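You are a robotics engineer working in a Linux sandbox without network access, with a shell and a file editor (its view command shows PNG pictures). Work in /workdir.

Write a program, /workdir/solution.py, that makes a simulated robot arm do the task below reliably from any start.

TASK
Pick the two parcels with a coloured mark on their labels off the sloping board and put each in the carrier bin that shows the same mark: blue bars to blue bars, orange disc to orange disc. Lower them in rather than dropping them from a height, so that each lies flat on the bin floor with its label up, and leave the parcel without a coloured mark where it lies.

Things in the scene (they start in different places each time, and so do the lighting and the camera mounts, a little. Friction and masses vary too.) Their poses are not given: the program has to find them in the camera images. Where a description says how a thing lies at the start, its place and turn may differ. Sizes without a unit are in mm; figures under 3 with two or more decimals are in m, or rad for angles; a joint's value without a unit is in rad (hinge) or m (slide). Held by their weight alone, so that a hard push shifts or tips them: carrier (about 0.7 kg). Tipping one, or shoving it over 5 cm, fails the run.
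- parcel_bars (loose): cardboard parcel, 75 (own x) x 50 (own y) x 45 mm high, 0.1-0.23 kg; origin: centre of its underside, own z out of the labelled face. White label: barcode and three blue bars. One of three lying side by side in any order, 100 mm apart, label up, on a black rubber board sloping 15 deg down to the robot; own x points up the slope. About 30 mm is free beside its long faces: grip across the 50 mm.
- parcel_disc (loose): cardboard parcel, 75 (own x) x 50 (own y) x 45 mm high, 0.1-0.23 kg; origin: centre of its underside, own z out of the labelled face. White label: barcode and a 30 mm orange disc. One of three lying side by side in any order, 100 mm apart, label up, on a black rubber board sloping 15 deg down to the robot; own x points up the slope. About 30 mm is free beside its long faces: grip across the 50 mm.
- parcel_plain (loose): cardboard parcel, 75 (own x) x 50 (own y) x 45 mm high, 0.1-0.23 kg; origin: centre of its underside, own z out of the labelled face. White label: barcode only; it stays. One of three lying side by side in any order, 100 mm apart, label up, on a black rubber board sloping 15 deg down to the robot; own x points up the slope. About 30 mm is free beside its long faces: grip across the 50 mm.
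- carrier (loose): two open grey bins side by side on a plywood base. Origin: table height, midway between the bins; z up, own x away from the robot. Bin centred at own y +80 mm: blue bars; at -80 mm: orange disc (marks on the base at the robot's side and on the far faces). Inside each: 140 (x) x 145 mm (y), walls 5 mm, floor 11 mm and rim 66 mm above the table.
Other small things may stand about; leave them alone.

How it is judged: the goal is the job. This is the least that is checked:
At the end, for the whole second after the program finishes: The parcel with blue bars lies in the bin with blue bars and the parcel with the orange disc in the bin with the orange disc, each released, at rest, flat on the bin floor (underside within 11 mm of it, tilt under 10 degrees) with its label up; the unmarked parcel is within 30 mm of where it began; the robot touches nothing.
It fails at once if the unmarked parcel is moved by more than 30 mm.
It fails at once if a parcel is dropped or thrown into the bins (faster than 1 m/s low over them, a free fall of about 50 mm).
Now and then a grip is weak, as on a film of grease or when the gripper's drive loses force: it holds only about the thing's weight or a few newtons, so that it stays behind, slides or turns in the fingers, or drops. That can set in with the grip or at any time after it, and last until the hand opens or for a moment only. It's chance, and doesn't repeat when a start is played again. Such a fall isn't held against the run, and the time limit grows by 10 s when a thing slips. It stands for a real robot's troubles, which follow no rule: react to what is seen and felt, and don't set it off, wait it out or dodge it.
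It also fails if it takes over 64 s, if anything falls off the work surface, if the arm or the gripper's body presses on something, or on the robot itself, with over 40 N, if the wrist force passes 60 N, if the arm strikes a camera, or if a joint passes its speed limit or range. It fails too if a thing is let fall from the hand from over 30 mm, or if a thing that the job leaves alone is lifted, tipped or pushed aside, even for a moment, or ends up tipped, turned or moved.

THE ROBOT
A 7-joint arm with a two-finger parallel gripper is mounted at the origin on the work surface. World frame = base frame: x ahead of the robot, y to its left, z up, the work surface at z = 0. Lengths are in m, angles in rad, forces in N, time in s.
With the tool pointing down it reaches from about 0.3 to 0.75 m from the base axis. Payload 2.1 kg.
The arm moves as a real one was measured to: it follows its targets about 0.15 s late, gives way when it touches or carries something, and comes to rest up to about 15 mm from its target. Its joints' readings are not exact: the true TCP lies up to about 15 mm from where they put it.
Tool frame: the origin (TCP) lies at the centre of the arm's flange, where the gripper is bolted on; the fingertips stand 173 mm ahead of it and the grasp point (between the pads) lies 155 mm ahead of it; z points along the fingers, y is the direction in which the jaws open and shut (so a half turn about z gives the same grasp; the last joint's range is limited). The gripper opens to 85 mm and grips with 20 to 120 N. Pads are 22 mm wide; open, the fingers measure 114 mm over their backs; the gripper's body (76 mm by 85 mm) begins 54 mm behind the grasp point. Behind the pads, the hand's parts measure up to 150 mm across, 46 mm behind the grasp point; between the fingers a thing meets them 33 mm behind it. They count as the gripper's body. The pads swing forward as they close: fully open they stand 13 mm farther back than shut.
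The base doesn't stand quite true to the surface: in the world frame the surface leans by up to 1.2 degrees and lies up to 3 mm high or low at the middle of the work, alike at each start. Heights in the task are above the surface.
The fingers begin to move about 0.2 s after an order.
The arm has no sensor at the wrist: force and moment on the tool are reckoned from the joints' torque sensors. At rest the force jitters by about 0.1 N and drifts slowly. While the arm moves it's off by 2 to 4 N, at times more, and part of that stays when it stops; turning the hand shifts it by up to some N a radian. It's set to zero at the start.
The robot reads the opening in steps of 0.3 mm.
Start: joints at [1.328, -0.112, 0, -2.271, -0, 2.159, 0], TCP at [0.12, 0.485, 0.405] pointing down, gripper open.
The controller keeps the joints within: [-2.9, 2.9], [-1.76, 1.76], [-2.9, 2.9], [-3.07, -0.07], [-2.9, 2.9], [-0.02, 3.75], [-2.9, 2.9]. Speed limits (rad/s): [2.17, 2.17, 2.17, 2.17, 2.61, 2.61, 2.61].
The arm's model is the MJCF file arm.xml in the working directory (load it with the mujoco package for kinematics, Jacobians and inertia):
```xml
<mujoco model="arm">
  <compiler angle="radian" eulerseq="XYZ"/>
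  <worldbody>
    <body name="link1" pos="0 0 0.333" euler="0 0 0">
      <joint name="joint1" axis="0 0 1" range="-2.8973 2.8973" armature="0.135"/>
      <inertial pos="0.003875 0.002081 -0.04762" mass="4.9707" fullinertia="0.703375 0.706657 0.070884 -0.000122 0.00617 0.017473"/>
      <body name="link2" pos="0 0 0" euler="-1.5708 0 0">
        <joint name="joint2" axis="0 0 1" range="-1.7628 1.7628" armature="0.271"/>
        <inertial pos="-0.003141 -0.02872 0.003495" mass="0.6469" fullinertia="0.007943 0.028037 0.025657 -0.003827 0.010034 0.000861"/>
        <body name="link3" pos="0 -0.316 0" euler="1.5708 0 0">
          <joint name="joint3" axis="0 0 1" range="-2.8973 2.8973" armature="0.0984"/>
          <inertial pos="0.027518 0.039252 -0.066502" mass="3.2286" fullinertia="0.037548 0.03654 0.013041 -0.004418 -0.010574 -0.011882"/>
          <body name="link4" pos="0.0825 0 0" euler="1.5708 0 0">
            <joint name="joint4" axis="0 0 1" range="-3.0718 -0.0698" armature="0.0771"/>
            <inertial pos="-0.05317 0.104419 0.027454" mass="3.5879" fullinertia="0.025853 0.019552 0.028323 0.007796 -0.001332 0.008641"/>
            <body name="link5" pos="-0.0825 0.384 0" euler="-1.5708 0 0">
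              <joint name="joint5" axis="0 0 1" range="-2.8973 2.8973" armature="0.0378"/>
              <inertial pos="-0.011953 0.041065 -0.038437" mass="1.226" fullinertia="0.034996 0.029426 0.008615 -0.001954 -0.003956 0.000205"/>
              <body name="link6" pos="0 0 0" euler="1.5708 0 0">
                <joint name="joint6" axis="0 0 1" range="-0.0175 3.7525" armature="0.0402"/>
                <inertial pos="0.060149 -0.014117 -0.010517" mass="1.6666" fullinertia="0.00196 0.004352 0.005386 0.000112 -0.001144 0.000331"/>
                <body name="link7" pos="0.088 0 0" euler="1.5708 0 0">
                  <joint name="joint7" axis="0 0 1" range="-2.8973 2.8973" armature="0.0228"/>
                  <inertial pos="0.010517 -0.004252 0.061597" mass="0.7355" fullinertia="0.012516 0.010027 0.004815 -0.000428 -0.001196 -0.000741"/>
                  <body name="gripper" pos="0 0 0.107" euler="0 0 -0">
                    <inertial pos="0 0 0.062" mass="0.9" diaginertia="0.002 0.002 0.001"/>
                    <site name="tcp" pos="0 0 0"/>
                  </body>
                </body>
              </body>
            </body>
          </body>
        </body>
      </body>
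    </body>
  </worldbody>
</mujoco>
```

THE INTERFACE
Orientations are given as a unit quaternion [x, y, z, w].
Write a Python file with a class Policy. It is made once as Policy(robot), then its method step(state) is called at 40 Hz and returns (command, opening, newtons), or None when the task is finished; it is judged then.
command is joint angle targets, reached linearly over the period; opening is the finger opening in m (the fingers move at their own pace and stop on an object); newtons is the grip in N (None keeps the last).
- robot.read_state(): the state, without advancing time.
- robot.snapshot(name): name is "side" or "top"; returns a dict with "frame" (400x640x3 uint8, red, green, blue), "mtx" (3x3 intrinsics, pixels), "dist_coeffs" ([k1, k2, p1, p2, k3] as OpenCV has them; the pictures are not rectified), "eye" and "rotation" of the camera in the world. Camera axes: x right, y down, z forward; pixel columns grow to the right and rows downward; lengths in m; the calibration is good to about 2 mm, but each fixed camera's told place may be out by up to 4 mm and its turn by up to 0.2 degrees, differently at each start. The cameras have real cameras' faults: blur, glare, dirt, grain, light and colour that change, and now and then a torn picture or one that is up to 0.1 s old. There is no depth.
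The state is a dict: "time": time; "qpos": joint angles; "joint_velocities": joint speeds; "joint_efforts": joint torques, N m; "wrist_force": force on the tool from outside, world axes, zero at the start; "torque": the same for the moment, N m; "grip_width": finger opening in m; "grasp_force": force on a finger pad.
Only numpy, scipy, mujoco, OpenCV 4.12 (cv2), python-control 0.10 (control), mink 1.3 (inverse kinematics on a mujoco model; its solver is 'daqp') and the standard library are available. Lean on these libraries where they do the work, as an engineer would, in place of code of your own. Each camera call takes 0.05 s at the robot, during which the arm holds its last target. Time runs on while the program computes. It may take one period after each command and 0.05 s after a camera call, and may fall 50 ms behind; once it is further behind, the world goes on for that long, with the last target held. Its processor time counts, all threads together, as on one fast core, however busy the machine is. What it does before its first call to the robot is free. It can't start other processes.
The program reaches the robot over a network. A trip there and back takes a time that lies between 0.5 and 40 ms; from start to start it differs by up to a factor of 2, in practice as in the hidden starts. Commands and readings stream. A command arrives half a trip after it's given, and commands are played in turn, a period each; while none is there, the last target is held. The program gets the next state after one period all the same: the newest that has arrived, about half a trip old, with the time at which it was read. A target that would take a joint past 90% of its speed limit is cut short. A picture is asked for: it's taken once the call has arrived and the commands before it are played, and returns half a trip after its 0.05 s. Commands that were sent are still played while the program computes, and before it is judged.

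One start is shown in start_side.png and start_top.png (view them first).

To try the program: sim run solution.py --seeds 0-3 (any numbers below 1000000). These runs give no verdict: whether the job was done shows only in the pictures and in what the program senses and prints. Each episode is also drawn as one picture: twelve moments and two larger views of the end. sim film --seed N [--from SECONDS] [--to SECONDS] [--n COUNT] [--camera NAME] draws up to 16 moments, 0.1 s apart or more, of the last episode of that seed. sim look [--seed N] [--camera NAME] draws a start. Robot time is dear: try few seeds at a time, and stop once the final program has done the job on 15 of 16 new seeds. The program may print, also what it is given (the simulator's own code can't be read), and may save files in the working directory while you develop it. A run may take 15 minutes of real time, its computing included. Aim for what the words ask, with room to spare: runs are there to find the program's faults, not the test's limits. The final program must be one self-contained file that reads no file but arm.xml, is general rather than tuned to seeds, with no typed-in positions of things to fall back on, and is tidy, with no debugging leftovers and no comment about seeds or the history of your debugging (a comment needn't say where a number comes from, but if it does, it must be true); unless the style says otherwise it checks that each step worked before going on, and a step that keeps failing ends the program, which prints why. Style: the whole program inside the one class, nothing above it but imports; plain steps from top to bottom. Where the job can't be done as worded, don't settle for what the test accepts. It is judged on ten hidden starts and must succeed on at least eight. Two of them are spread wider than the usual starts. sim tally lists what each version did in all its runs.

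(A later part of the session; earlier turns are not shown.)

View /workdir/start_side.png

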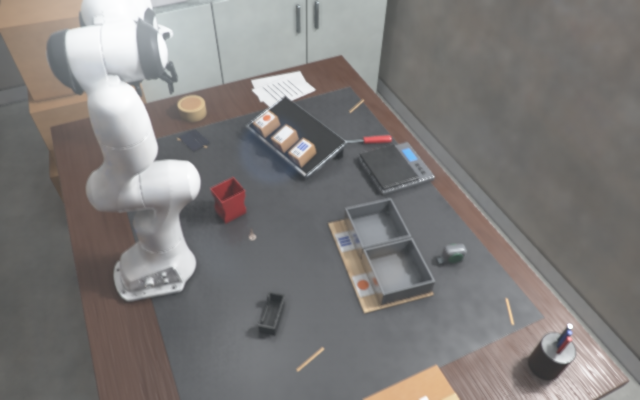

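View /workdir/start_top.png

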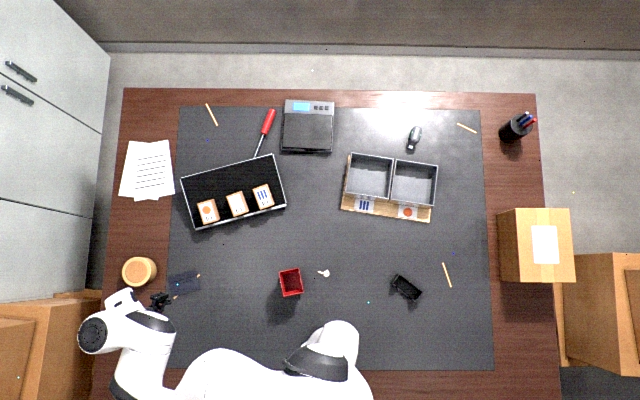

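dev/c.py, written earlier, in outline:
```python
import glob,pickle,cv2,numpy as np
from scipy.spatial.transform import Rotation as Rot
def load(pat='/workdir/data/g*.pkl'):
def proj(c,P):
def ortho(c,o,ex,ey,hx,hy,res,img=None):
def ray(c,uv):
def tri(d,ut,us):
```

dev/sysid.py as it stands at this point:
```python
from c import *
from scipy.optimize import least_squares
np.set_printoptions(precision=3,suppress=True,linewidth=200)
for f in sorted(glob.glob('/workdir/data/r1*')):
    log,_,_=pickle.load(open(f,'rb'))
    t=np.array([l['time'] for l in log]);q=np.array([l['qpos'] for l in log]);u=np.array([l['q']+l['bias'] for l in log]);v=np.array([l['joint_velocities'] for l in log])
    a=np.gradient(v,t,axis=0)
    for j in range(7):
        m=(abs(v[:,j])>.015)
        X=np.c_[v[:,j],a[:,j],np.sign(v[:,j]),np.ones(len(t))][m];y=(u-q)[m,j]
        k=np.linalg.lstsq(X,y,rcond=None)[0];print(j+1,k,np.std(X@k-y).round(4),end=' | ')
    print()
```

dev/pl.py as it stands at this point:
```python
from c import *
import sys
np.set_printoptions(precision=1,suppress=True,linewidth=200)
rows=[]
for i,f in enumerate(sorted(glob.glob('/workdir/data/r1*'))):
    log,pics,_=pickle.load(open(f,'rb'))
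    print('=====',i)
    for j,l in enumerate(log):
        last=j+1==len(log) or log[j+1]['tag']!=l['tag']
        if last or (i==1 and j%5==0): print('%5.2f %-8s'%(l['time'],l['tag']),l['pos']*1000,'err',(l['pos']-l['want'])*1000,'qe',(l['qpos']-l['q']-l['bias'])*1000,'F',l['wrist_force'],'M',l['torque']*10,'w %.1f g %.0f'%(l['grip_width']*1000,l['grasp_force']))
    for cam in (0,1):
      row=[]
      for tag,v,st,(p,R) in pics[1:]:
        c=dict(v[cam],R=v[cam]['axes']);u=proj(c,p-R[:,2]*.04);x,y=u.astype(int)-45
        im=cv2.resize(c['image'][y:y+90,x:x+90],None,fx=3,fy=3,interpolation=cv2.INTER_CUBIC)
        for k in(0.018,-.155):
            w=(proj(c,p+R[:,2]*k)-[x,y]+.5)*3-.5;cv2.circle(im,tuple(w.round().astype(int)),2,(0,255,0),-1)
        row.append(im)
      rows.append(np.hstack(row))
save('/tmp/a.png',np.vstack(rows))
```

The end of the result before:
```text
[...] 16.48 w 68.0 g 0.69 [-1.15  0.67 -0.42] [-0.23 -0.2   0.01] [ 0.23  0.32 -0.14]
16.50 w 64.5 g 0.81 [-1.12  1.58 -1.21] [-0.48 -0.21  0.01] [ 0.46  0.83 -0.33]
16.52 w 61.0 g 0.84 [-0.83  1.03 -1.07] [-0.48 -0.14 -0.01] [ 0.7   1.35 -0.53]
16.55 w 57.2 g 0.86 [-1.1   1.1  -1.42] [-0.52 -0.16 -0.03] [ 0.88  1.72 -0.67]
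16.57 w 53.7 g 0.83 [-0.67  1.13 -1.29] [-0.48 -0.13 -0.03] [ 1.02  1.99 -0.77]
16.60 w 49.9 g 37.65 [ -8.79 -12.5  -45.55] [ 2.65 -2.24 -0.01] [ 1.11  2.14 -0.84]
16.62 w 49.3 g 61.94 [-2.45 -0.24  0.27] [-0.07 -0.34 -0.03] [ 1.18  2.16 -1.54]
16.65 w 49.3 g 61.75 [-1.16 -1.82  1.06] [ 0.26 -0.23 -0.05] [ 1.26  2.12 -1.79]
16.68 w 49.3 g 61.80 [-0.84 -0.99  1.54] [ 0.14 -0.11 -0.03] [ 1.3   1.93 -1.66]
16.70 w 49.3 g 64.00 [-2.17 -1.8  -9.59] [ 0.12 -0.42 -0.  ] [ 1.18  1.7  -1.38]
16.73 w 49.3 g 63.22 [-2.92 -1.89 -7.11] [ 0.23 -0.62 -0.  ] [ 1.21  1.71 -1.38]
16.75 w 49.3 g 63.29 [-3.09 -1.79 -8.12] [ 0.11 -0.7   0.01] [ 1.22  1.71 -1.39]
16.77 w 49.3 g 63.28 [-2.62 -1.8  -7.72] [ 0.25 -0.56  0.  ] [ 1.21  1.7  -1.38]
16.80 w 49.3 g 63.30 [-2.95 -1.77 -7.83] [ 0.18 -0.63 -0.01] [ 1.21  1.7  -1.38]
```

```bash
cd /workdir; cat > solution.py <<'E'
import itertools

import cv2
import mujoco
import numpy as np
from scipy.optimize import least_squares
from scipy.spatial.transform import Rotation


class Policy:
    """Sorts the two marked parcels from the sloping board into their bins.

    The job is a generator that yields once per control period. A pose is a pair
    (origin, axes). A parcel's origin is the centre of its label; the hand's is
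    the grasp point. Lengths are in m.
    """

    PERIOD = 0.025
    TRIES = 4

    # The things
    PARCEL = (0.075, 0.050, 0.045)
    MARK_X = 0.009
    SLOPE = np.radians(15)
    LABEL_HEIGHT = 0.085  # of a parcel at the foot of the board
    APRON, FLOOR, RIM = 0.008, 0.011, 0.066
    BIN_SIZE = (0.140, 0.145)
    BIN_Y = {"bars": 0.080, "disc": -0.080}

    # The hand
    GRASP_POINT = 0.155  # ahead of the flange
    TIPS = 0.018  # shut fingertips, ahead of the grasp point
    DEPTH = 0.017  # grasp point below the label
    WIDE, NARROW = 0.085, 0.066
    GRIP = 50.0
    FACING = np.diag([1.0, -1.0, -1.0])  # hand axes in the axes of the parcel it holds

    # The arm: a joint trails its target by LAG * speed + INERTIA * acceleration + FRICTION
    LAG, INERTIA = 0.17, 0.012
    FRICTION = np.array([0.016, 0.009, 0.015, 0.005, 0.022, 0.018, 0.028])

    class Failed(Exception):
        """The job cannot go on."""

    class Retry(Exception):
        """This attempt at a parcel went wrong; look again and start it over."""

    def __init__(self, robot):
        cv2.setNumThreads(1)
        self.model = mujoco.MjModel.from_xml_path("arm.xml")
        self.data = mujoco.MjData(self.model)
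        self.robot = robot
        self.state = robot.read_state()
        self.home = np.array(self.state["qpos"])
        self.goal = self.home.copy()
        self.recent_goals = [self.goal] * 3
        self.friction = np.zeros(7)
        self.trim = np.zeros(7)
        self.touching = False
        self.holding = False
        self.opening = self.WIDE
        self.script = self.job()

    def step(self, state):
        self.state = state
        try:
            next(self.script)
        except StopIteration:
            return None
        except self.Failed as reason:
            print(f"Stopped: {reason}")
            return None
        return self.joint_command(), self.opening, self.GRIP

    # ------------------------------------------------------------------ the job

    def job(self):
        self.survey()
        for kind in self.BIN_Y:
            yield from self.deliver(kind)
        for _ in range(self.TRIES):
            yield from self.clear_view()
            for kind in self.BIN_Y:
                self.find_again(kind)
            astray = [kind for kind in self.BIN_Y if not self.in_bin(kind)]
            if not astray:
                print("Done: both parcels lie label up in their bins.")
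                return
            for kind in astray:
                yield from self.deliver(kind)
        raise self.Failed("a parcel keeps ending up badly placed")

    def deliver(self, kind):
        for _ in range(self.TRIES):
            try:
                hand = yield from self.feel_for(kind)
                yield from self.grip(hand)
                yield from self.carry(kind, hand)
                yield from self.set_down(kind)
                return
            except self.Retry as reason:
                print(f"The {kind} parcel: {reason}; looking again.")
            yield from self.back_off()
            yield from self.clear_view()
            self.find_again(kind)
            if self.in_bin(kind):
                return
        raise self.Failed(f"the {kind} parcel was not delivered in {self.TRIES} tries")

    def feel_for(self, kind):
        """Touches the label with shut fingers and sees where they landed, which cancels
        the arm's and the cameras' errors. Returns the hand pose for the grip."""
        origin, axes = self.parcels[kind]
        normal = axes[:, 2]
        facing = axes @ self.FACING
        if facing[:2, 0] @ origin[:2] < 0:
            facing = facing @ self.turn(np.pi)
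        self.opening = 0.0
        yield from self.travel(origin + normal * (self.TIPS + 0.030), facing)
        yield from self.settle()
        if not (yield from self.probe(0.055, 0.035)):
            raise self.Retry("the fingers did not meet its label")
        yield from self.wait(0.15)
        point, hand_axes = self.hand_pose(self.state["qpos"])
        tips = point + hand_axes[:, 2] * self.TIPS
        label = tips - self.tips_on_label(kind, tips, hand_axes)
        return label - normal * self.DEPTH, facing

    def grip(self, hand):
        point, axes = hand
        above = self.DEPTH + self.TIPS + 0.008
        in_carrier = self.bin_under(point) is not None
        self.opening = self.NARROW + 0.004 if in_carrier else self.WIDE
        yield from self.move([point - axes[:, 2] * above], axes, 0.5)
        if not (yield from self.until(lambda: self.state["grip_width"] > self.opening - 0.003, 1.2)):
            raise self.Retry("the fingers did not open")
        yield from self.settle()
        if (yield from self.probe(above, 0.05)):
            raise self.Retry("a finger was stopped on the way down")
        yield from self.wait(0.1)
        self.touching = True
        while self.opening > 0.035:
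            self.opening -= 0.06 * self.PERIOD
            yield
        self.opening = 0.0
        yield from self.until(lambda: self.state["grasp_force"] > 0.7 * self.GRIP, 0.6)
        yield from self.wait(0.1)
        self.holding = True
        self.check_hold()

    def carry(self, kind, hand):
        point, axes = hand
        floor, facing = self.bin_pose(kind, axes)
        below = self.PARCEL[2] - self.DEPTH
        height = self.LABEL_HEIGHT + 0.045 + below
        lifted = point - axes[:, 2] * (height - point[2]) / -axes[2, 2]
        yield from self.move([lifted], axes, 0.8)
        over = np.r_[floor[:2], height - 0.015]
        yield from self.move([over], facing, 0.9 + np.linalg.norm(over - lifted) / 0.6)

    def set_down(self, kind):
        point, axes = self.hand_pose(self.goal)
        floor, _ = self.bin_pose(kind, axes)
        rest = floor[2] + self.PARCEL[2] - self.DEPTH
        yield from self.settle()
        landed = yield from self.probe(point[2] - rest + 0.030, 0.035, hurry=point[2] - rest - 0.025)
        gap = self.hand_pose(self.state["qpos"])[0][2] - rest
        if not landed or gap > 0.045:
            raise self.Failed(f"the {kind} parcel did not meet the bin floor")
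        yield from self.let_go()
        self.parcels[kind] = (floor + [0, 0, self.PARCEL[2]], axes @ self.FACING)
        yield from self.rise()

    def let_go(self):
        self.holding = False
        self.opening = self.NARROW
        if not (yield from self.until(lambda: self.state["grip_width"] > self.NARROW - 0.003, 1.5)):
            raise self.Failed("the fingers do not open")

    def check_hold(self):
        if self.holding and abs(self.state["grip_width"] - self.PARCEL[1]) > 0.007:
            self.holding = False
            raise self.Retry("it is not between the fingers")

    def back_off(self):
        self.holding = False
        yield from self.halt()
        yield from self.rise()

    def rise(self):
        point, axes = self.hand_pose(self.goal)
        distance = max(0.160 - point[2], 0.020)
        yield from self.move([point - axes[:, 2] * distance], axes, 0.7)

    def clear_view(self):
        yield from self.travel(*self.hand_pose(self.home))
        self.views = self.look(("top", "side"), 3)

    def bin_pose(self, kind, hand_axes):
        """The centre of a bin's floor, and the nearer of the two hand turns that line up with it."""
        origin, axes = self.carrier
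        facing = axes @ self.FACING
        return origin + axes @ [0, self.BIN_Y[kind], self.FLOOR], facing

    def bin_under(self, point):
        origin, axes = self.carrier
        x, y, _ = (point - origin) @ axes
        for kind, centre in self.BIN_Y.items():
            if abs(x) < self.BIN_SIZE[0] / 2 and abs(y - centre) < self.BIN_SIZE[1] / 2:
                return kind
        return None

    def in_bin(self, kind):
        origin, axes = self.parcels[kind]
        lift = origin[2] - self.carrier[0][2] - self.FLOOR - self.PARCEL[2]
        return self.bin_under(origin) == kind and lift < 0.012 and axes[2, 2] > np.cos(np.radians(12))

    # ------------------------------------------------------------------ moving

    def hand_pose(self, joints):
        self.data.qpos[:] = joints
        mujoco.mj_kinematics(self.model, self.data)
        axes = self.data.site("tcp").xmat.reshape(3, 3).copy()
        return self.data.site("tcp").xpos + axes[:, 2] * self.GRASP_POINT, axes

    def solve(self, point, axes, joints, rounds=3):
        """Damped least-squares inverse kinematics; the spare freedom keeps joint 3 near zero."""
        jacobian = np.zeros((6, 7))
        for _ in range(rounds):
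            now, now_axes = self.hand_pose(joints)
            mujoco.mj_comPos(self.model, self.data)
            mujoco.mj_jac(self.model, self.data, jacobian[:3], jacobian[3:], now, self.model.body("gripper").id)
            error = np.r_[point - now, Rotation.from_matrix(axes @ now_axes.T).as_rotvec()]
            inverse = jacobian.T @ np.linalg.inv(jacobian @ jacobian.T + 1e-4 * np.eye(6))
            spare = -0.05 * joints[2] * np.eye(7)[2]
            change = inverse @ error + spare - inverse @ jacobian @ spare
            joints = joints + change / max(1.0, np.abs(change).max() / 0.2)
            joints = np.clip(joints, self.model.jnt_range[:, 0] + 0.1, self.model.jnt_range[:, 1] - 0.1)
        return joints

    def joint_command(self):
        """The goal, plus what makes up for the arm's lag, friction and sag."""
        oldest, before, last = self.recent_goals
        speed = (self.goal - last) / self.PERIOD
        acceleration = np.clip((self.goal - 2 * last + before) / self.PERIOD ** 2, -5, 5)
        self.recent_goals = [before, last, self.goal]
        self.friction = np.clip(self.friction + 8 * (self.goal - last), -self.FRICTION, self.FRICTION)
        if not self.touching and np.abs(speed).max() < 0.4:
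            self.trim = np.clip(self.trim + 0.05 * (before - self.state["qpos"]), -0.03, 0.03)
        return self.goal + self.LAG * speed + self.INERTIA * acceleration + self.friction + self.trim

    def eased(self, seconds):
        t = np.linspace(0, 1, int(seconds / self.PERIOD) + 1)[1:]
        return t ** 3 * (10 - 15 * t + 6 * t ** 2)

    def wait(self, seconds):
        for _ in range(round(seconds / self.PERIOD)):
            self.check_hold()
            yield

    def until(self, condition, seconds):
        for _ in range(round(seconds / self.PERIOD)):
            if condition():
                return True
            yield from self.wait(self.PERIOD)
        return condition()

    def settle(self):
        def arrived():
            off = self.hand_pose(self.state["qpos"])[0] - self.hand_pose(self.goal)[0]
            return np.linalg.norm(off) < 0.002 and np.abs(self.state["joint_velocities"]).max() < 0.03
        yield from self.until(arrived, 0.8)

    def halt(self):
        speed = self.recent_goals[2] - self.recent_goals[1]
        for share in np.linspace(1, 0, 10):
            self.goal = self.goal + share * speed
            yield

    def travel(self, point, axes):
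        """Swings the empty hand to a pose, clear above the things on the table."""
        start = self.goal
        end = self.solve(point, axes, start, rounds=60)
        if np.linalg.norm(self.hand_pose(end)[0] - point) > 0.003:
            raise self.Failed(f"{point.round(2)} is out of reach")
        high = self.solve(point - axes[:, 2] * max(0.190 - point[2], 0.0), axes, end, rounds=10)
        self.touching = False
        for s in self.eased(0.8 + np.abs(high - start).max() / 1.1):
            self.goal = start + s * (high - start)
            yield
        if point[2] < 0.190:
            yield from self.move([point], axes, 0.6)

    def move(self, points, axes, seconds):
        start, start_axes = self.hand_pose(self.goal)
        swing = Rotation.from_matrix(axes @ start_axes.T).as_rotvec()
        for s in self.eased(seconds):
            turned = Rotation.from_rotvec(s * swing).as_matrix() @ start_axes
            self.goal = self.solve(start + s * (points[0] - start), turned, self.goal)
            self.touching = self.touching and s < 0.3
            yield from self.wait(self.PERIOD)

    def probe(self, distance, speed, hurry=0.0):
        """Advances along the fingers, faster for the first `hurry`; True if a touch stopped it."""
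        start, axes = self.hand_pose(self.goal)
        baseline = self.state["wrist_force"] @ axes[:, 2]
        gone = pace = 0.0
        while gone < distance:
            wanted = min(0.10, speed + 3 * max(hurry - gone, 0.0), 0.01 + 6 * (distance - gone))
            pace = min(wanted, pace + 0.3 * self.PERIOD)
            gone += pace * self.PERIOD
            self.goal = self.solve(start + axes[:, 2] * gone, axes, self.goal)
            yield from self.wait(self.PERIOD)
            force = self.state["wrist_force"] @ axes[:, 2]
            if baseline - force > 5.0:
                self.touching = True
                self.goal = np.array(self.state["qpos"])
                self.recent_goals = [self.goal] * 3
                return True
            baseline += 0.02 * (force - baseline)
        return False

    # ------------------------------------------------------------------ finding things

    def survey(self):
        """Finds the row of parcels, tells them apart, and finds the carrier."""
        yaws = np.radians(np.arange(-60, 61, 4))
        middle, reach = np.array([0.5, 0.0]), 0.64
        for _ in range(self.TRIES):
            self.views = self.first_views = self.look(("top", "side"), 4)
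            row_score, row_xy, row_yaw = self.search(self.row_layers(), middle, reach, yaws)[0]
            carrier_score, carrier_xy, carrier_yaw = self.search(self.carrier_layers(), middle, reach, yaws)[0]
            if row_score < 0.55 or carrier_score < 0.33:
                problem = "the row of parcels or the carrier cannot be made out"
                continue
            self.board = (np.r_[row_xy, self.LABEL_HEIGHT], self.turn(row_yaw, self.SLOPE))
            centre, axes = self.board
            slots = sorted((centre + axes[:, 1] * y for y in (-0.1, 0, 0.1)), key=lambda o: self.warmth(o, axes))
            if np.diff([self.warmth(slot, axes) for slot in slots]).min() < 0.015:
                problem = "the marks on the labels cannot be told apart"
                continue
            self.parcels, self.seen = {}, {}
            for kind, slot in (("bars", slots[0]), ("disc", slots[2])):
                self.parcels[kind], self.seen[kind], _ = self.locate(self.parcel_faces(kind), slot, axes)
            self.carrier, _, _ = self.locate(self.carrier_faces(), np.r_[carrier_xy, 0], self.turn(carrier_yaw))
            self.seen_views = {kind: self.views[1] for kind in self.parcels}
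            return
        raise self.Failed(problem)

    def find_again(self, kind):
        pass

    def tips_on_label(self, kind, tips, hand_axes):
        """Where the shut fingertips stand on the label, from its centre. The side view is
        explained as the earlier view of the parcel with the fingers' outline in front."""
        earlier, now = self.seen_views[kind], self.look(("side",), 3)[0]
        centre, axes = self.seen[kind], self.parcels[kind][1]
        low = np.round(self.project(now, centre)).astype(int) - 13
        before, after = (view["image"][low[1]:low[1] + 27, low[0]:low[0] + 27] for view in (earlier, now))
        sections = [self.rectangle(0, 0, -back, dx, dy) @ hand_axes.T for back, dx, dy in (
            (0.0, 0.022, 0.014), (0.020, 0.022, 0.016), (0.037, 0.026, 0.032), (0.050, 0.028, 0.074), (0.085, 0.038, 0.120))]

        def misfit(offset):
            paint = np.zeros((108, 108), np.uint8)
            uv = (self.project(now, centre + axes[:, :2] @ offset + np.array(sections)) - low) * 4 + 1.5
            for pair in zip(uv, uv[1:]):
                cv2.fillConvexPoly(paint, cv2.convexHull(np.round(np.vstack(pair) * 16).astype(np.int32)), 255, shift=4)
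            cover = cv2.GaussianBlur(cv2.resize(paint, (27, 27), interpolation=cv2.INTER_AREA) / 255, (0, 0), 1.0)
            cover = np.repeat(cover.ravel(), 3)
            terms = np.c_[before.ravel() * (1 - cover), 1 - cover, cover]
            return np.linalg.lstsq(terms, after.ravel(), rcond=None)[1].sum()

        offset = np.zeros(2)
        for steps in (np.arange(-24, 25, 4), np.arange(-3, 4)):
            offset = min((offset + np.array(d) / 1000 for d in itertools.product(steps, steps)), key=misfit)
        return axes[:, :2] @ offset

    def warmth(self, origin, axes):
        """Red against blue where a parcel's mark would be: high for the disc, low for the bars."""
        steps = np.linspace(-0.009, 0.009, 5)
        spot = origin + np.array([[[self.MARK_X + x, y, 0] for x in steps for y in steps]]) @ axes.T
        colours = [self.sample(view, spot)[0].mean(0) for view in self.views]
        return sum((red - blue) / (red + blue + 1) for red, _, blue in colours)

    def search(self, layers, centre, reach, yaws, cell=0.005):
        """Matches flat templates against the views, rectified to each template's height.
        A layer is (height, colour weights, thin lines?, [(value, polygon), ...]).
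        Returns the best (score, xy, yaw) for each yaw, best first."""
        n = int(reach / cell)
        steps = np.arange(-n, n + 1) * cell
        x, y = np.meshgrid(steps, steps)
        pairs = []
        for height, weights, lines, patches in layers:
            corners = np.vstack([polygon for _, polygon in patches])[:, :2] / cell
            low, high = np.floor(corners.min(0)).astype(int), np.ceil(corners.max(0)).astype(int)
            fine = np.zeros(((high - low + 1) * 4)[::-1], np.float32)
            for value, polygon in patches:
                cv2.fillConvexPoly(fine, np.round((polygon[:, :2] / cell - low) * 4 + 1.5).astype(np.int32), value)
            template = self.blur(cv2.resize(fine, None, fx=0.25, fy=0.25, interpolation=cv2.INTER_AREA), 1)
            if lines:
                template -= self.blur(template, 3)
            for view in self.views:
                points = np.dstack([x + centre[0], y + centre[1], np.full_like(x, height)])
                plane = self.blur(self.sample(view, points) @ np.float32(weights), 1)
                if lines:
                    plane -= self.blur(plane, 3)
                    plane /= np.sqrt(self.blur(plane ** 2, 4) + 4)
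                pairs.append((plane, template, low))
        found = []
        for yaw in yaws:
            spin = cv2.getRotationMatrix2D((n, n), np.degrees(yaw), 1)
            total = np.zeros(x.shape, np.float32)
            for plane, template, low in pairs:
                turned = cv2.warpAffine(plane, spin, x.shape, borderMode=cv2.BORDER_REFLECT)
                match = cv2.matchTemplate(turned, template, cv2.TM_CCOEFF_NORMED)
                total += cv2.warpAffine(match, np.float32([[1, 0, -low[0]], [0, 1, -low[1]]]), x.shape)
            _, score, _, (i, j) = cv2.minMaxLoc(total)
            found.append((score / len(pairs), centre + self.turn(yaw)[:2, :2] @ steps[[i, j]], yaw))
        return sorted(found, key=lambda match: -match[0])

    def locate(self, faces, origin, axes):
        """Fits a model in each view and crosses the two sight lines. Returns the pose,
        the origin as the side camera alone places it, and the quality of the fit."""
        fits = [self.fit(view, faces, origin, axes) for view in self.views]
        left, right = np.diag([0, 0, 0.15]), np.array([0, 0, 0.15 * origin[2]])
        for view, (point, _, _) in zip(self.views, fits):
            ray = (point - view["eye"]) / np.linalg.norm(point - view["eye"])
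            across = np.eye(3) - np.outer(ray, ray)
            left, right = left + across, right + across @ point
        mean_axes = Rotation.from_matrix([fit[1] for fit in fits]).mean().as_matrix()
        return (np.linalg.solve(left, right), mean_axes), fits[1][0], np.mean([fit[2] for fit in fits])

    def fit(self, view, faces, origin, axes):
        """Slides and turns a model in its own plane until its drawing explains the view best.
        The faces' colours are fitted too, so the lighting does not matter."""
        names = sorted({name for name, _ in faces})
        corners = np.vstack([face for _, face in faces])
        cuts = np.cumsum([len(face) for _, face in faces])[:-1]
        outline = self.project(view, origin + corners @ axes.T)
        low = np.maximum(outline.min(0).astype(int) - 5, 0)
        high = np.minimum(outline.max(0).astype(int) + 7, view["image"].shape[1::-1])
        width, height = high - low
        near = np.zeros((height, width), np.uint8)
        cv2.fillConvexPoly(near, cv2.convexHull(np.round(outline - low).astype(np.int32)), 1)
        near = cv2.dilate(near, np.ones((7, 7))) > 0

        def detail(image):
            return (image - self.blur(image, 4))[near]

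        def pose(p):
            return origin + axes[:, :2] @ p[:2] / 1000, axes @ self.turn(np.radians(p[2]))

        def residual(p):
            moved, turned = pose(p)
            uv = (self.project(view, moved + corners @ turned.T) - low) * 4 + 1.5
            paint = np.zeros((height * 4, width * 4), np.uint8)
            for (name, _), polygon in zip(faces, np.split(uv, cuts)):
                if cv2.contourArea(polygon.astype(np.float32), True) < 0:
                    cv2.fillConvexPoly(paint, np.round(polygon * 16).astype(np.int32), names.index(name) + 1, shift=4)
            masks = (cv2.compare(paint, i + 1, cv2.CMP_EQ) for i in range(len(names)))
            shares = np.dstack([cv2.resize(mask, (width, height), interpolation=cv2.INTER_AREA) for mask in masks])
            shares = detail(self.blur(shares.astype(np.float32) / 255, 1))
            colours = np.linalg.solve(shares.T @ shares + 0.01 * np.eye(len(names)), shares.T @ seen)
            return (seen - shares @ colours).ravel()

        def jacobian(p):
            return np.stack([(residual(p + d) - residual(p - d)) / 2 for d in np.eye(3)], 1)

        seen = detail(self.blur(view["image"][low[1]:high[1], low[0]:high[0]], 0.6))
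        seen /= np.linalg.norm(seen) + 1e-6
        starts = [np.array([x, y, 0.0]) for x in (-6, 0, 6) for y in (-12, -6, 0, 6, 12)]
        start = min(starts, key=lambda p: np.linalg.norm(residual(p)))
        best = least_squares(residual, start, jacobian, method="lm", x_scale=1.0, max_nfev=8, ftol=2e-3)
        return *pose(best.x), 1 - 2 * best.cost

    # ------------------------------------------------------------------ how the things look

    def row_layers(self):
        patches = [(0.0, self.rectangle(0.02, 0, 0, 0.125, 0.310))]
        patches += [(1.0, self.rectangle(0, y, 0, 0.068, 0.048)) for y in (-0.1, 0, 0.1)]
        return [(self.LABEL_HEIGHT, (1, 1, 1), False, patches)]

    def carrier_layers(self):
        faces = self.carrier_faces()
        rim = [(0.0, self.rectangle(0, 0, 0, 0.170, 0.335))] + [(1.0, face) for name, face in faces if name == "rim"]
        warmth = {"label": 0.0, "bars": -1.0, "disc": 1.5}
        apron = [(0.0, self.rectangle(-0.110, 0, 0, 0.060, 0.350)), (1.0, self.rectangle(-0.102, 0, 0, 0.046, 0.324))]
        apron += [(warmth[name], face) for name, face in faces if name in warmth]
        return [(self.RIM, (1, 1, 1), True, rim), (self.APRON, (1, 0, -1), False, apron)]

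    def parcel_faces(self, kind):
        """(name, polygon) in drawing order; faces of one name share a colour."""
        top = self.rectangle(0, 0, 0, *self.PARCEL[:2])
        faces = self.walls("side", top, self.PARCEL[2])
        faces += [("top", top), ("label", self.rectangle(0, 0, 0, 0.064, 0.042)),
                  ("barcode", self.rectangle(-0.021, 0, 0, 0.014, 0.028))]
        return faces + [("mark", face) for face in self.mark(kind, self.MARK_X, 0, 0, 0.030)]

    def carrier_faces(self):
        faces = [("plywood", self.rectangle(-0.021, 0, self.APRON, 0.208, 0.324))]
        for kind, y in self.BIN_Y.items():
            faces.append(("label", self.rectangle(-0.098, y, self.APRON, 0.046, 0.068)))
            faces += [(kind, face) for face in self.mark(kind, -0.098, y, self.APRON, 0.034)]
        for y in self.BIN_Y.values():
            inside = self.walls("inside", self.rectangle(0, y, self.RIM, *self.BIN_SIZE), self.RIM - self.FLOOR)
            faces.append(("floor", self.rectangle(0, y, self.FLOOR, *self.BIN_SIZE)))
            faces += [(name, face[::-1]) for name, face in inside]
            faces += self.walls("outside", self.rectangle(0, y, self.RIM, 0.150, 0.155), self.RIM - self.APRON)
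        for y, side in itertools.product(self.BIN_Y.values(), (-1, 1)):
            faces.append(("rim", self.rectangle(side * 0.0725, y, self.RIM, 0.005, 0.155)))
            faces.append(("rim", self.rectangle(0, y + side * 0.075, self.RIM, 0.150, 0.005)))
        return faces

    def mark(self, kind, x, y, z, size):
        if kind == "bars":
            return [self.rectangle(x, y + k * 0.38 * size, z, size, 0.24 * size) for k in (-1, 0, 1)]
        angles = np.linspace(0, 2 * np.pi, 16, endpoint=False)
        return [np.c_[x + size / 2 * np.cos(angles), y + size / 2 * np.sin(angles), np.full(16, z)]]

    @staticmethod
    def rectangle(x, y, z, dx, dy):
        return np.array([[x + a * dx / 2, y + b * dy / 2, z] for a, b in ((-1, -1), (1, -1), (1, 1), (-1, 1))])

    @staticmethod
    def walls(name, top, depth):
        down = np.array([0, 0, depth])
        edges = zip(top, np.roll(top, -1, axis=0))
        return [(f"{name}{i}", np.array([a, a - down, b - down, b])) for i, (a, b) in enumerate(edges)]

    # ------------------------------------------------------------------ cameras and geometry

    def look(self, cameras, count):
        """One view per camera: the mean of several pictures, which evens out grain and flicker."""
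        shots = [[self.robot.snapshot(camera) for camera in cameras] for _ in range(count)]
        return [dict(series[0], image=np.mean([shot["frame"] for shot in series], axis=0, dtype=np.float32),
                     axes=Rotation.from_quat(series[0]["rotation"]).as_matrix()) for series in zip(*shots)]

    @staticmethod
    def project(view, points):
        """Pixels of world points, by OpenCV's lens model."""
        local = (points - view["eye"]) @ view["axes"]
        x, y = local[..., 0] / local[..., 2], local[..., 1] / local[..., 2]
        k1, k2, p1, p2, k3 = view["dist_coeffs"]
        r = x * x + y * y
        radial = 1 + r * (k1 + r * (k2 + r * k3))
        u = x * radial + 2 * p1 * x * y + p2 * (r + 2 * x * x)
        v = y * radial + 2 * p2 * x * y + p1 * (r + 2 * y * y)
        return np.stack([u, v], -1) * np.diag(view["mtx"])[:2] + view["mtx"][:2, 2]

    def sample(self, view, points):
        pixels = self.project(view, points).astype(np.float32)
        return cv2.remap(view["image"], pixels, None, cv2.INTER_LINEAR, borderMode=cv2.BORDER_REPLICATE)

    @staticmethod
    def blur(image, sigma):
        return cv2.GaussianBlur(image, (0, 0), sigma)

    @staticmethod
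    def turn(yaw, slope=0.0):
        """Axes turned by yaw about z, with x then rising by slope."""
        return Rotation.from_euler("ZY", [yaw, -slope]).as_matrix()
E
cat > dev/wrap.py <<'E'


import pickle as _pk, time as _tm
_Base = Policy
class Policy(_Base):
    def __init__(self, robot):
        super().__init__(robot); self._log=[]; self._pics=[]; self._tips=[]; self._ev=[]
    def _tag(self):
        g=self.script; names=[]
        while g is not None and hasattr(g,'gi_code'): names.append(g.gi_code.co_name); g=g.gi_yieldfrom
        return '/'.join(n for n in names if n not in('job','deliver','wait'))
    def step(self,state):
        try: out=super().step(state)
        except Exception:
            self._dump(); raise
        if out is None: self._dump(); return None
        self._log.append(dict(state,goal=self.goal.copy(),cmd=out[0],opening=out[1],tag=self._tag(),want=self.hand_pose(self.goal),pos=self.hand_pose(state['qpos'])))
        if 'hook' in globals(): out=hook(self,out)
        if state['time']>62 and len(self._log)%80==0: self._dump()
        return out
    def _dump(self):
        self._name=getattr(self,'_name','/workdir/data/run_%s_%d.pkl'%(TAG,_tm.time_ns()))
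        _pk.dump(dict(log=self._log,pics=self._pics,tips=self._tips,parcels=getattr(self,'parcels',0),carrier=getattr(self,'carrier',0),board=getattr(self,'board',0)),open(self._name,'wb')); print(self._name)
    def look(self,c,n):
        v=super().look(c,n); self._pics.append((self.state['time'],[dict(x,frame=None,image=x['image'].astype(np.float16)) for x in v])); return v
    def tips_on_label(self,kind,tips,ax):
        r=super().tips_on_label(kind,tips,ax)
        self._tips.append(dict(kind=kind,tips=tips,ax=ax,r=r,pic=len(self._pics)-1,seen=self.seen[kind],pose=self.parcels[kind],t=self.state['time']))
        print('t %.1f'%self.state['time'],kind,'fk',((tips-self.parcels[kind][0])@self.parcels[kind][1]*1000).round(1),'seen',(r@self.parcels[kind][1]*1000).round(1))
        return r
E
cat > dev/go.sh <<'E'
#!/bin/bash
# go.sh TAG SEEDS [extra.py]
cd /workdir; (cat solution.py dev/wrap.py; echo "TAG='$1'"; [ -n "$3" ] && cat $3) > exp.py; sim run exp.py --seeds $2
E
chmod +x dev/go.sh
cat > dev/an.py <<'E'
from c import *
import sys,itertools
np.set_printoptions(precision=1,suppress=True,linewidth=200)
for f in sorted(glob.glob('/workdir/data/run_%s*'%sys.argv[1])):
    D=pickle.load(open(f,'rb'));log=D['log'];print(f)
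    for tag,L in itertools.groupby(log,lambda l:l['tag']):
        L=list(L);E=np.array([(l['pos'][0]-l['want'][0])@l['want'][1] for l in L])*1000;F=np.array([(l['wrist_force']-L[0]['wrist_force'])@l['want'][1][:,2] for l in L])
        a=Rot.from_matrix(L[-1]['want'][1].T@L[-1]['pos'][1]).as_rotvec(degrees=True)
        print('%5.2f %-24s'%(L[-1]['time'],tag),'z %.0f'%(L[-1]['pos'][0][2]*1000),'end',E[-1],'max',abs(E).max(0),'ang',a,'dF %.1f %.1f'%(F.min(),F.max()),'w %.1f g %.0f'%(L[-1]['grip_width']*1000,L[-1]['grasp_force']))
E
dev/go.sh a 3-4; cd dev; python an.py a
```

```text
seed 3: ran (33.89 s, 0.9 s of it while the program computed)
  peaks (forces smoothed over 0.04 s; joint_speed as a share of its limit): {'wrist_N': 22.69, 'joint_speed': 0.72}
  printed:
    t 5.9 bars fk [-5.2  2.3  5.2] seen [-20.   1.  -0.]
    t 20.6 disc fk [-2.2  9.1  4.8] seen [-15.  21.   0.]
    Done: both parcels lie label up in their bins.
    /workdir/data/run_a_1799219811633702983.pkl
seed 4: ran (32.75 s, 1.04 s of it while the program computed)
  peaks (forces smoothed over 0.04 s; joint_speed as a share of its limit): {'wrist_N': 22.46, 'joint_speed': 0.64}
  printed:
    t 5.4 bars fk [-2.2 -4.2  0.6] seen [ -8. -15.  -0.]
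    t 19.3 disc fk [-3.5 -2.8  0.3] seen [-11.  -6.   0.]
    Done: both parcels lie label up in their bins.
    /workdir/data/run_a_1799219809662436011.pkl
seed 3 drawn, picture: /workdir/pics/film_21_3.png
seed 4 drawn, picture: /workdir/pics/film_21_4.png
2 run
/workdir/data/run_a_1799219809662436011.pkl
 2.94 feel_for/travel          z 181 end [ 3.5 11.5  8.3] max [ 6.5 23.7 10.3] ang [-0.8 -0.7  0.9] dF -1.2 1.5 w 0.0 g 0
 3.52 feel_for/travel/move     z 120 end [ -9.9 -13.    6.1] max [12.7 15.8 20.2] ang [ 0.9 -0.  -1. ] dF -3.8 2.8 w 0.0 g 0
 4.32 feel_for/settle/until    z 130 end [ 2.3 -3.8 -1. ] max [ 8.4 17.4  6.7] ang [0.5 0.5 0.3] dF -3.7 0.0 w 0.0 g 0
 5.27 feel_for/probe           z 101 end [-2.7  3.9 -3.4] max [6.8 4.3 5.6] ang [-0.5 -0.5 -0.3] dF -0.8 0.3 w 0.0 g 0
 5.42 feel_for                 z 100 end [ 0.2 -0.1  0.1] max [0.2 0.1 0.5] ang [-0.   0.1  0.2] dF -24.3 0.0 w 0.0 g 5
 6.12 grip/move                z 110 end [ -4.7 -12.   -1.6] max [ 4.7 12.   3.5] ang [ 0.6  0.1 -0.2] dF -0.1 10.7 w 37.1 g 0
 6.42 grip/until               z 105 end [-6.4 -6.   2.7] max [ 8.9 14.9  2.7] ang [-0.  -0.6  0.4] dF -1.1 0.1 w 80.0 g 0
 7.22 grip/settle/until        z 107 end [-0.5 -0.8  2.1] max [6.  5.2 2.9] ang [-0.1 -0.3  1.2] dF -0.2 0.4 w 85.0 g 0
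 8.27 grip/probe               z 67 end [ 6.4 12.2  2.5] max [ 8.1 14.   8.2] ang [-0.5  0.1  0.2] dF -0.1 1.8 w 85.0 g 0
 9.32 grip                     z 68 end [4.2 0.7 0.7] max [ 8.1 13.4  2.9] ang [0.3 0.2 0.1] dF -11.6 1.2 w 49.3 g 52
11.82 carry/move               z 133 end [ 1.   6.9 10.4] max [15.2 26.5 20.7] ang [-0.4  0.6 -0.6] dF -2.0 3.7 w 49.3 g 52
12.62 set_down/settle/until    z 142 end [0.4 1.9 0.6] max [ 2.1  5.8 10.6] ang [-0.2 -0.1 -1. ] dF -0.0 1.1 w 49.3 g 52
14.37 set_down/probe           z 46 end [ 3.  -0.3 -4.8] max [ 5.2  1.9 11. ] ang [-0.   0.5  1.2] dF -2.7 0.0 w 49.3 g 52
14.69 set_down/let_go/until    z 46 end [ 4.   0.9 -1.9] max [4.  0.9 1.9] ang [-0.1  0.4 -0.1] dF -7.3 6.5 w 59.9 g 0
15.37 set_down/rise/move       z 193 end [  6.4   2.8 -33.1] max [14.9  4.3 33.9] ang [-0.4  1.8  0.1] dF -5.8 5.3 w 66.0 g 0
16.77 feel_for/travel          z 185 end [  0.2 -15.5   2.8] max [16.  29.6 30.4] ang [ 0.6  0.1 -2. ] dF 0.0 7.1 w 0.0 g 0
17.34 feel_for/travel/move     z 113 end [-7.  15.2 15.7] max [ 9.2 20.5 15.7] ang [-0.2 -0.4  0.8] dF -3.3 2.4 w 0.0 g 0
18.14 feel_for/settle/until    z 130 end [5.1 0.4 0.8] max [11.6 14.6 16.3] ang [ 0.1  0.8 -0.1] dF -3.4 0.0 w 0.0 g 0
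19.12 feel_for/probe           z 101 end [-3.7  2.3 -3.6] max [8.3 2.3 6.5] ang [-0.2 -0.6  0.4] dF -1.5 0.1 w 0.0 g 0
19.27 feel_for                 z 100 end [-0.  -0.1 -0.3] max [0.1 0.2 0.3] ang [-0.1  0.1  0.2] dF 0.0 32.9 w -0.0 g 6
19.97 grip/move                z 115 end [ 7.7 -6.6 -2.2] max [7.9 6.6 3. ] ang [ 0.4  0.9 -0.1] dF -0.6 11.4 w 37.1 g 0
20.27 grip/until               z 111 end [  1.6 -10.5  -0.5] max [ 7.1 12.9  2.3] ang [ 0.4  0.1 -1. ] dF 0.0 0.9 w 80.0 g 0
20.79 grip/settle/until        z 110 end [ 0.3 -1.7  1.1] max [1.6 9.8 1.1] ang [ 0.  -0.2 -0.3] dF -0.4 0.1 w 85.0 g 0
21.84 grip/probe               z 68 end [-0.7  3.1  1.2] max [ 6.4 14.1  4. ] ang [-0.2 -0.1  0.4] dF -2.1 0.0 w 85.0 g 0
22.89 grip                     z 70 end [4.3 3.5 0.5] max [4.3 9.6 2. ] ang [0.  0.4 0.9] dF -13.5 2.6 w 49.3 g 52
25.47 carry/move               z 132 end [-0.1  6.  11.2] max [19.3 19.9 24.5] ang [-0.4  0.3 -1.3] dF -0.5 7.1 w 49.3 g 52
25.97 set_down/settle/until    z 141 end [1.1 0.1 2. ] max [ 3.1  4.2 11.1] ang [0.1 0.  0.7] dF -0.7 0.7 w 49.3 g 52
27.69 set_down/probe           z 47 end [ 2.1  0.9 -5. ] max [ 4.2  1.6 10.1] ang [-0.2  0.5  0. ] dF -2.0 0.6 w 49.3 g 52
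28.02 set_down/let_go/until    z 48 end [ 2.8  1.3 -1.6] max [2.8 1.3 1.6] ang [-0.2  0.4 -0. ] dF -4.1 8.0 w 59.9 g 0
28.69 set_down/rise/move       z 195 end [  3.7   3.  -35. ] max [11.4  6.9 36.3] ang [-1.   1.7  0. ] dF -5.5 5.3 w 66.0 g 0
31.02 clear_view/travel        z 243 end [  4.2 -10.1   5.5] max [21.5 29.3 31.8] ang [0.6 0.3 0.9] dF 0.0 6.9 w 66.0 g 0
/workdir/data/run_a_1799219811633702983.pkl
 3.46 feel_for/travel          z 188 end [-1.7 10.4 -0.5] max [ 8.  21.3  4.1] ang [-0.1 -0.2  0.6] dF -0.4 2.4 w 0.0 g 0
 4.03 feel_for/travel/move     z 116 end [ -4.3 -16.2  12.7] max [ 5.5 21.4 19.3] ang [ 0.2 -0.4 -1. ] dF -3.1 2.6 w 0.0 g 0
 4.83 feel_for/settle/until    z 130 end [4.9 1.2 0.7] max [12.  15.1 14. ] ang [-0.3  0.8  0.2] dF -3.8 0.0 w 0.0 g 0
 5.71 feel_for/probe           z 105 end [-5.3 -2.4 -5.1] max [7.8 3.1 6.7] ang [ 0.4 -0.7 -0.2] dF -0.0 1.2 w 0.0 g 0
 5.86 feel_for                 z 104 end [-0.   0.1 -0.2] max [0.1 0.2 0.2] ang [ 0.1  0.1 -0. ] dF 0.0 19.7 w -0.0 g 7
 6.58 grip/move                z 119 end [ 4.8 -7.4 -0.8] max [8.2 7.4 3.3] ang [ 0.2  0.1 -1. ] dF 0.0 10.9 w 35.6 g 0
 6.88 grip/until               z 111 end [-1.3 -9.6  5. ] max [ 4.8 10.1  5. ] ang [ 0.5 -0.9 -1. ] dF -0.2 0.7 w 78.8 g 0
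 7.68 grip/settle/until        z 115 end [-0.2 -0.5  2.1] max [2.3 9.2 5. ] ang [ 0.1 -0.5 -0.1] dF 0.0 1.6 w 85.0 g 0
 8.73 grip/probe               z 74 end [ 0.9 -1.7  1.1] max [ 3.5  4.6 10.8] ang [-0.   0.1 -0.4] dF -1.2 1.2 w 85.0 g 0
 9.78 grip                     z 75 end [2.  5.2 0.4] max [2.1 5.6 1.9] ang [-0.3  0.3  0.4] dF -9.2 1.3 w 49.3 g 52
12.31 carry/move               z 129 end [-3.7 -3.9 14.1] max [26.8 25.  22.4] ang [0.4 0.2 0.8] dF -2.6 3.5 w 49.6 g 31
13.11 set_down/settle/until    z 141 end [ 0.9 -1.6  2.2] max [ 2.9  2.8 13.9] ang [-0.2  0.   0.6] dF -0.7 0.9 w 49.6 g 31
14.88 set_down/probe           z 39 end [ 0.7 -0.4 -3.4] max [ 3.3  2.  10. ] ang [ 0.3  0.1 -0.8] dF -5.2 0.2 w 49.6 g 32
15.23 set_down/let_go/until    z 40 end [ 1.2 -1.1 -0.7] max [1.2 1.1 0.7] ang [0.2 0.2 0. ] dF 0.0 9.5 w 62.5 g 0
15.91 set_down/rise/move       z 199 end [  2.9  -1.2 -39.1] max [ 9.1  7.3 40.4] ang [1.1 1.3 0.1] dF -6.2 6.4 w 66.0 g 0
18.18 feel_for/travel          z 186 end [-4.4 12.2  0.7] max [24.2 31.4 35.5] ang [-0.5 -0.   2.2] dF 0.0 10.9 w 0.0 g 0
18.76 feel_for/travel/move     z 114 end [ -0.  -16.8  19.5] max [ 5.1 25.9 19.5] ang [ 0.2 -0.5 -1.2] dF -4.0 3.7 w 0.0 g 0
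19.56 feel_for/settle/until    z 134 end [ 3.7  2.3 -0.5] max [10.5 14.4 19.3] ang [-0.4  0.6 -0. ] dF -4.8 0.0 w 0.0 g 0
20.41 feel_for/probe           z 108 end [-3.1 -8.2 -4. ] max [6.7 8.2 5.6] ang [ 0.9 -0.8 -0.4] dF -1.4 0.0 w 0.0 g 0
20.56 feel_for                 z 107 end [0.1 0.2 0.1] max [0.1 0.4 0.3] ang [-0.1  0.  -0.3] dF -2.5 3.2 w -0.0 g 8
21.28 grip/move                z 120 end [-13.5  19.   -5. ] max [13.5 19.   5. ] ang [-0.9 -0.3  1.1] dF 0.0 9.5 w 35.6 g 0
21.58 grip/until               z 113 end [-5.3 -0.9  4.8] max [16.3 20.4  4.8] ang [ 0.6 -0.8  0.7] dF 0.0 2.8 w 78.8 g 0
22.38 grip/settle/until        z 117 end [ 0.3 -0.7  2.2] max [4.3 3.1 4.9] ang [ 0.4 -0.4  0.5] dF -0.6 0.1 w 85.0 g 0
23.43 grip/probe               z 78 end [  9.6 -15.8   2.3] max [11.5 15.9  8.3] ang [ 0.4  0.3 -2. ] dF -1.3 1.3 w 85.0 g 0
24.48 grip                     z 80 end [ 4.1  0.6 -1.3] max [ 9.8 15.4  2.6] ang [-0.5  0.4 -0.6] dF -4.1 0.6 w 49.3 g 52
27.08 carry/move               z 133 end [-5.2 -8.1  9.7] max [23.5 25.5 18. ] ang [0.5 0.2 0.4] dF 0.0 7.3 w 49.3 g 52
27.83 set_down/settle/until    z 142 end [ 0.6 -1.3  1.3] max [4.3 6.6 9.4] ang [-0.1 -0.1  0.7] dF -0.3 1.4 w 49.3 g 52
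29.53 set_down/probe           z 44 end [ 1.4 -0.5 -5.1] max [ 4.   2.4 11. ] ang [ 0.3  0.3 -0.9] dF -3.1 0.0 w 49.3 g 52
29.88 set_down/let_go/until    z 44 end [ 2.3 -1.3 -1.4] max [2.3 1.3 1.4] ang [0.2 0.3 0.1] dF 0.0 10.0 w 62.5 g 0
30.56 set_down/rise/move       z 197 end [  4.3  -2.4 -36.6] max [11.3  6.7 37.5] ang [1.  1.6 0.2] dF -4.4 5.6 w 66.0 g 0
32.11 clear_view/travel        z 241 end [  2.  -16.7   7.2] max [12.7 30.3 33.8] ang [ 0.1 -0.  -0.4] dF 0.0 6.5 w 66.0 g 0
```

```bash
cd /workdir/dev; cat > sysid.py <<'E'
from c import *
import mujoco
from scipy.signal import savgol_filter
from scipy.optimize import least_squares
np.set_printoptions(precision=3,suppress=True,linewidth=200)
m=mujoco.MjModel.from_xml_path('../arm.xml');d=mujoco.MjData(m)
runs=[]
for f in sorted(glob.glob('/workdir/data/r1*')):
    log=pickle.load(open(f,'rb'))[0];runs.append((log,np.array([l['q']+l['bias'] for l in log])))
for f in sorted(glob.glob('/workdir/data/run_a*')):
    log=pickle.load(open(f,'rb'))['log'];runs.append((log,np.array([l['cmd'] for l in log])))
for delay in (0,.025,.04,.055,.07,.09):
  X=[];Y=[]
  for log,u in runs:
    t=np.array([l['time'] for l in log]);q=np.array([l['qpos'] for l in log]);v=np.array([l['joint_velocities'] for l in log]);e=np.array([l['joint_efforts'] for l in log])
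    F=np.array([l['wrist_force'] for l in log])
    a=savgol_filter(v,5,2,deriv=1,delta=.025,axis=0)
    ud=np.stack([np.interp(t-delay,t,u[:,j]) for j in range(7)],1)
    for i in range(5,len(t)-5):
        if t[i+4]-t[i-4]>.23 or log[i]['grasp_force']>.5: continue
        d.qpos[:]=q[i];d.qvel[:]=0;mujoco.mj_forward(m,d);M=np.zeros((7,7));
        for j in range(7): mujoco.mj_mulM(m,d,M[j],np.eye(7)[j])
        J=np.zeros((6,7));mujoco.mj_jacSite(m,d,J[:3],J[3:],0);E=ud[i]-q[i];Jt=J[:3].T@J[:3];Jr=J[3:].T@J[3:]
        A=np.c_[np.diag(E),Jt@E,Jr@E,-np.diag(v[i]),-Jt@v[i],-Jr@v[i],-np.diag(np.sign(v[i])),np.eye(7)]
        k=abs(v[i])>.02
        X.append(A[k]);Y.append((M@a[i])[k])
  X=np.vstack(X);Y=np.concatenate(Y);k=np.linalg.lstsq(X,Y,rcond=None)[0]
  print(delay,np.std(X@k-Y),np.std(Y));print(k[:7],k[7:9],'\n',k[9:16],k[16:18],'\n',k[18:25],k[25:])
E
python sysid.py
```

```text
0 0.7811054170363732 1.6171187367431668
[16.233 22.626 17.568 -9.816  2.117  6.355 -0.186] [231.792  -3.001] 
 [ 4.739  2.042  1.978 -1.438  0.497  1.165 -0.024] [33.704 -0.719] 
 [ 0.098  1.12   0.592 -0.095  0.049  0.099 -0.054] [ 0.138  0.691  0.085 -0.241  0.006 -0.02   0.002]
0.025 0.6987966123896141 1.6171187367431668
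[18.918 23.234 18.423 -9.092  2.661  8.217 -0.983] [287.432  -2.316] 
 [ 4.703  2.439  1.761 -0.969  0.542  1.302 -0.151] [36.527 -0.537] 
 [ 0.172  1.117  0.623 -0.001  0.054  0.169 -0.067] [ 0.164  0.772  0.107 -0.289  0.002 -0.028  0.   ]
0.04 0.6404466012770038 1.6171187367431668
[21.445 23.793 21.128 -7.94   3.174  9.641 -1.564] [328.653  -1.545] 
 [ 4.785  2.788  1.948 -0.51   0.581  1.386 -0.219] [37.793 -0.385] 
 [ 0.236  1.121  0.656  0.068  0.06   0.226 -0.073] [ 0.185  0.835  0.112 -0.325 -0.003 -0.036 -0.002]
0.055 0.5774249368729323 1.6171187367431668
[23.11  23.933 20.245 -6.285  4.032 11.48  -1.507] [379.784  -0.343] 
 [ 4.563  3.124  1.652  0.031  0.665  1.493 -0.184] [39.263 -0.153] 
 [ 0.303  1.118  0.658  0.151  0.071  0.302 -0.055] [ 0.207  0.911  0.144 -0.368 -0.008 -0.045 -0.005]
0.07 0.5055374810681975 1.6171187367431668
[24.984 24.295 19.947 -3.7    5.524 13.74  -1.055] [440.542   1.363] 
 [ 4.3    3.583  1.491  0.736  0.808  1.601 -0.094] [40.172  0.133] 
 [ 0.383  1.124  0.655  0.252  0.095  0.397 -0.018] [ 0.234  1.007  0.175 -0.418 -0.016 -0.058 -0.008]
0.09 0.40386586208137987 1.6171187367431668
[27.68  25.565 20.063  1.696  9.139 17.488  0.411] [536.386   4.484] 
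 [3.841 4.474 1.438 1.961 1.119 1.723 0.107] [39.791  0.577] 
 [0.506 1.142 0.635 0.416 0.163 0.557 0.068] [ 0.276  1.168  0.222 -0.496 -0.034 -0.079 -0.014]
```

```bash
cd /workdir/dev; sed -i 's/for delay in (0,.025,.04,.055,.07,.09)/for delay in (.1,.115,.13,.145,.16)/' sysid.py; python sysid.py
```

```text
0.1 0.3668174020579995 1.6171187367431668
[26.912 26.486 14.709  4.969 11.309 19.822  2.259] [592.854   6.319] 
 [3.208 5.008 0.884 2.614 1.284 1.785 0.29 ] [39.253  0.835] 
 [0.552 1.151 0.575 0.507 0.203 0.653 0.148] [ 0.298  1.26   0.279 -0.538 -0.041 -0.092 -0.017]
0.115 0.3247759387489952 1.6171187367431668
[32.884 30.701 16.432 11.707 17.513 23.407  4.239] [674.393   9.459] 
 [3.048 6.265 1.204 3.798 1.686 1.787 0.449] [35.351  1.151] 
 [0.711 1.195 0.542 0.654 0.332 0.801 0.246] [ 0.345  1.422  0.308 -0.598 -0.066 -0.115 -0.024]
0.13 0.381600890760369 1.6171187367431668
[34.393 37.867 10.529 18.831 22.116 27.354  7.015] [753.405  12.034] 
 [2.232 7.782 0.827 4.872 1.828 1.731 0.589] [29.635  1.365] 
 [0.811 1.252 0.438 0.787 0.423 0.943 0.362] [ 0.382  1.581  0.374 -0.642 -0.082 -0.137 -0.027]
0.145 0.5269380141978445 1.6171187367431668
[31.585 48.913  4.585 25.832 23.484 30.73   8.612] [810.608  13.198] 
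 [1.23  9.465 0.478 5.733 1.63  1.536 0.57 ] [21.105  1.354] 
 [0.828 1.319 0.329 0.88  0.445 1.035 0.423] [ 0.396  1.707  0.422 -0.654 -0.087 -0.157 -0.028]
0.16 0.7059756530217135 1.6171187367431668
[28.234 61.322 -1.043 31.342 23.221 32.027  9.364] [830.814  13.221] 
 [ 0.375 10.784  0.142  6.177  1.297  1.138  0.464] [10.319  1.202] 
 [0.805 1.359 0.233 0.907 0.434 1.053 0.443] [ 0.394  1.772  0.446 -0.637 -0.084 -0.168 -0.027]
```

```bash
cd /workdir/dev; cat > sysid2.py <<'E'
from c import *
import mujoco
from scipy.optimize import least_squares
np.set_printoptions(precision=3,suppress=True,linewidth=200)
m=mujoco.MjModel.from_xml_path('../arm.xml');d=mujoco.MjData(m)
runs=[]
for f in sorted(glob.glob('/workdir/data/r1*')):
    log=pickle.load(open(f,'rb'))[0];runs.append((log,np.array([l['q']+l['bias'] for l in log])))
for f in sorted(glob.glob('/workdir/data/run_a*')):
    log=pickle.load(open(f,'rb'))['log'];runs.append((log,np.array([l['cmd'] for l in log])))
S=[];N=40
for r,(log,u) in enumerate(runs):
    t=np.array([l['time'] for l in log]);q=np.array([l['qpos'] for l in log]);v=np.array([l['joint_velocities'] for l in log]);g=np.array([l['grasp_force'] for l in log])
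    for i in range(10,len(t)-N,16):
        if t[i+N-1]-t[i-10]>(N+9)*.025+.03 or g[i:i+N].max()>.5 or abs(v[i:i+N]).max()<.03: continue
        Ms=[];Jt=[];Jr=[];Cs=[]
        for k in range(i,i+N):
            d.qpos[:]=q[k];d.qvel[:]=0;mujoco.mj_forward(m,d);g0=d.qfrc_bias.copy();d.qvel[:]=v[k];mujoco.mj_forward(m,d);M=np.zeros((7,7))
            for j in range(7): mujoco.mj_mulM(m,d,M[j],np.eye(7)[j])
            J=np.zeros((6,7));mujoco.mj_jacSite(m,d,J[:3],J[3:],0);Ms.append(M);Jt.append(J[:3].T@J[:3]);Jr.append(J[3:].T@J[3:]);Cs.append(d.qfrc_bias-g0)
        S.append((q[i:i+N],v[i],u[i-10:i+N],Ms,Jt,Jr,r))
Q,V0,U,M,Jt,Jr,RUN=[np.array(x) for x in zip(*S)];print(len(Q))
def sim(p):
    Kq,Kx,Dq,Dx,fr,b,dl=p[:7],p[7:9],p[9:16],p[16:18],p[18:25],p[25:32],p[32:][RUN]
    q=Q[:,0].copy();v=V0.copy();out=[];h=.025/4;ar=np.arange(len(Q));z=np.clip(np.sign(v)*(abs(v)>.01),-1,1)
    for k in range(N):
        out.append(q.copy());K=np.diag(Kq)+Kx[0]*Jt[:,k]+Kx[1]*Jr[:,k];D=np.diag(Dq)+Dx[0]*Jt[:,k]+Dx[1]*Jr[:,k]
        for s in range(4):
            x=10+k+(s+1)/4-dl/.025;i=np.minimum(x.astype(int),N+8);w=(x-i)[:,None];u=U[ar,i]*(1-w)+U[ar,i+1]*w
            rhs=(M[:,k]@v[...,None])[...,0]+h*((K@(u-q)[...,None])[...,0]+b);A=M[:,k]+h*D+h*h*K;vn=v
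            for _ in range(3): vn=np.linalg.solve(A+h*np.eye(7)*(fr/np.sqrt(vn**2+.003**2))[:,None],rhs[...,None])[...,0]
            v=vn;q=q+h*v
    return (np.stack(out,1)-Q).ravel()
p0=np.r_[40,30,50,25,35,25,10,750,15,4,6,5,5,3,2,1,37,2,.8,1.2,.6,.8,.5,.9,.4,np.zeros(7),np.full(len(runs),.11)]
print(sim(p0).std())
sc=np.r_[p0[:25]*.3,np.full(7,.5),np.full(len(runs),.03)]
r=least_squares(lambda x:np.r_[sim(p0+x*sc)*100,x*.5],np.zeros(len(p0)),diff_step=None,max_nfev=8);p=p0+r.x*sc
print(sim(p).reshape(-1,7).std(0)*1000)
for a,b in((0,7),(7,9),(9,16),(16,18),(18,25),(25,32),(32,99)):print(p[a:b])
np.save('plant.npy',p)
E
time python sysid2.py
```

```text
122
0.005843870713762733
[1.519 2.459 1.824 2.358 1.71  1.519 1.442]
[34.627 40.811 51.395 20.037 39.965 29.932 11.352]
[690.377  16.663]
[4.104 7.934 5.063 5.226 3.057 1.969 0.942]
[22.913  2.023]
[0.796 1.29  0.795 0.882 0.922 1.07  0.551]
[ 0.164  1.403  0.025 -0.516 -0.142 -0.14  -0.053]
[0.12  0.12  0.121 0.124 0.132]

real	0m12.807s
user	0m17.908s
sys	0m0.144s
```

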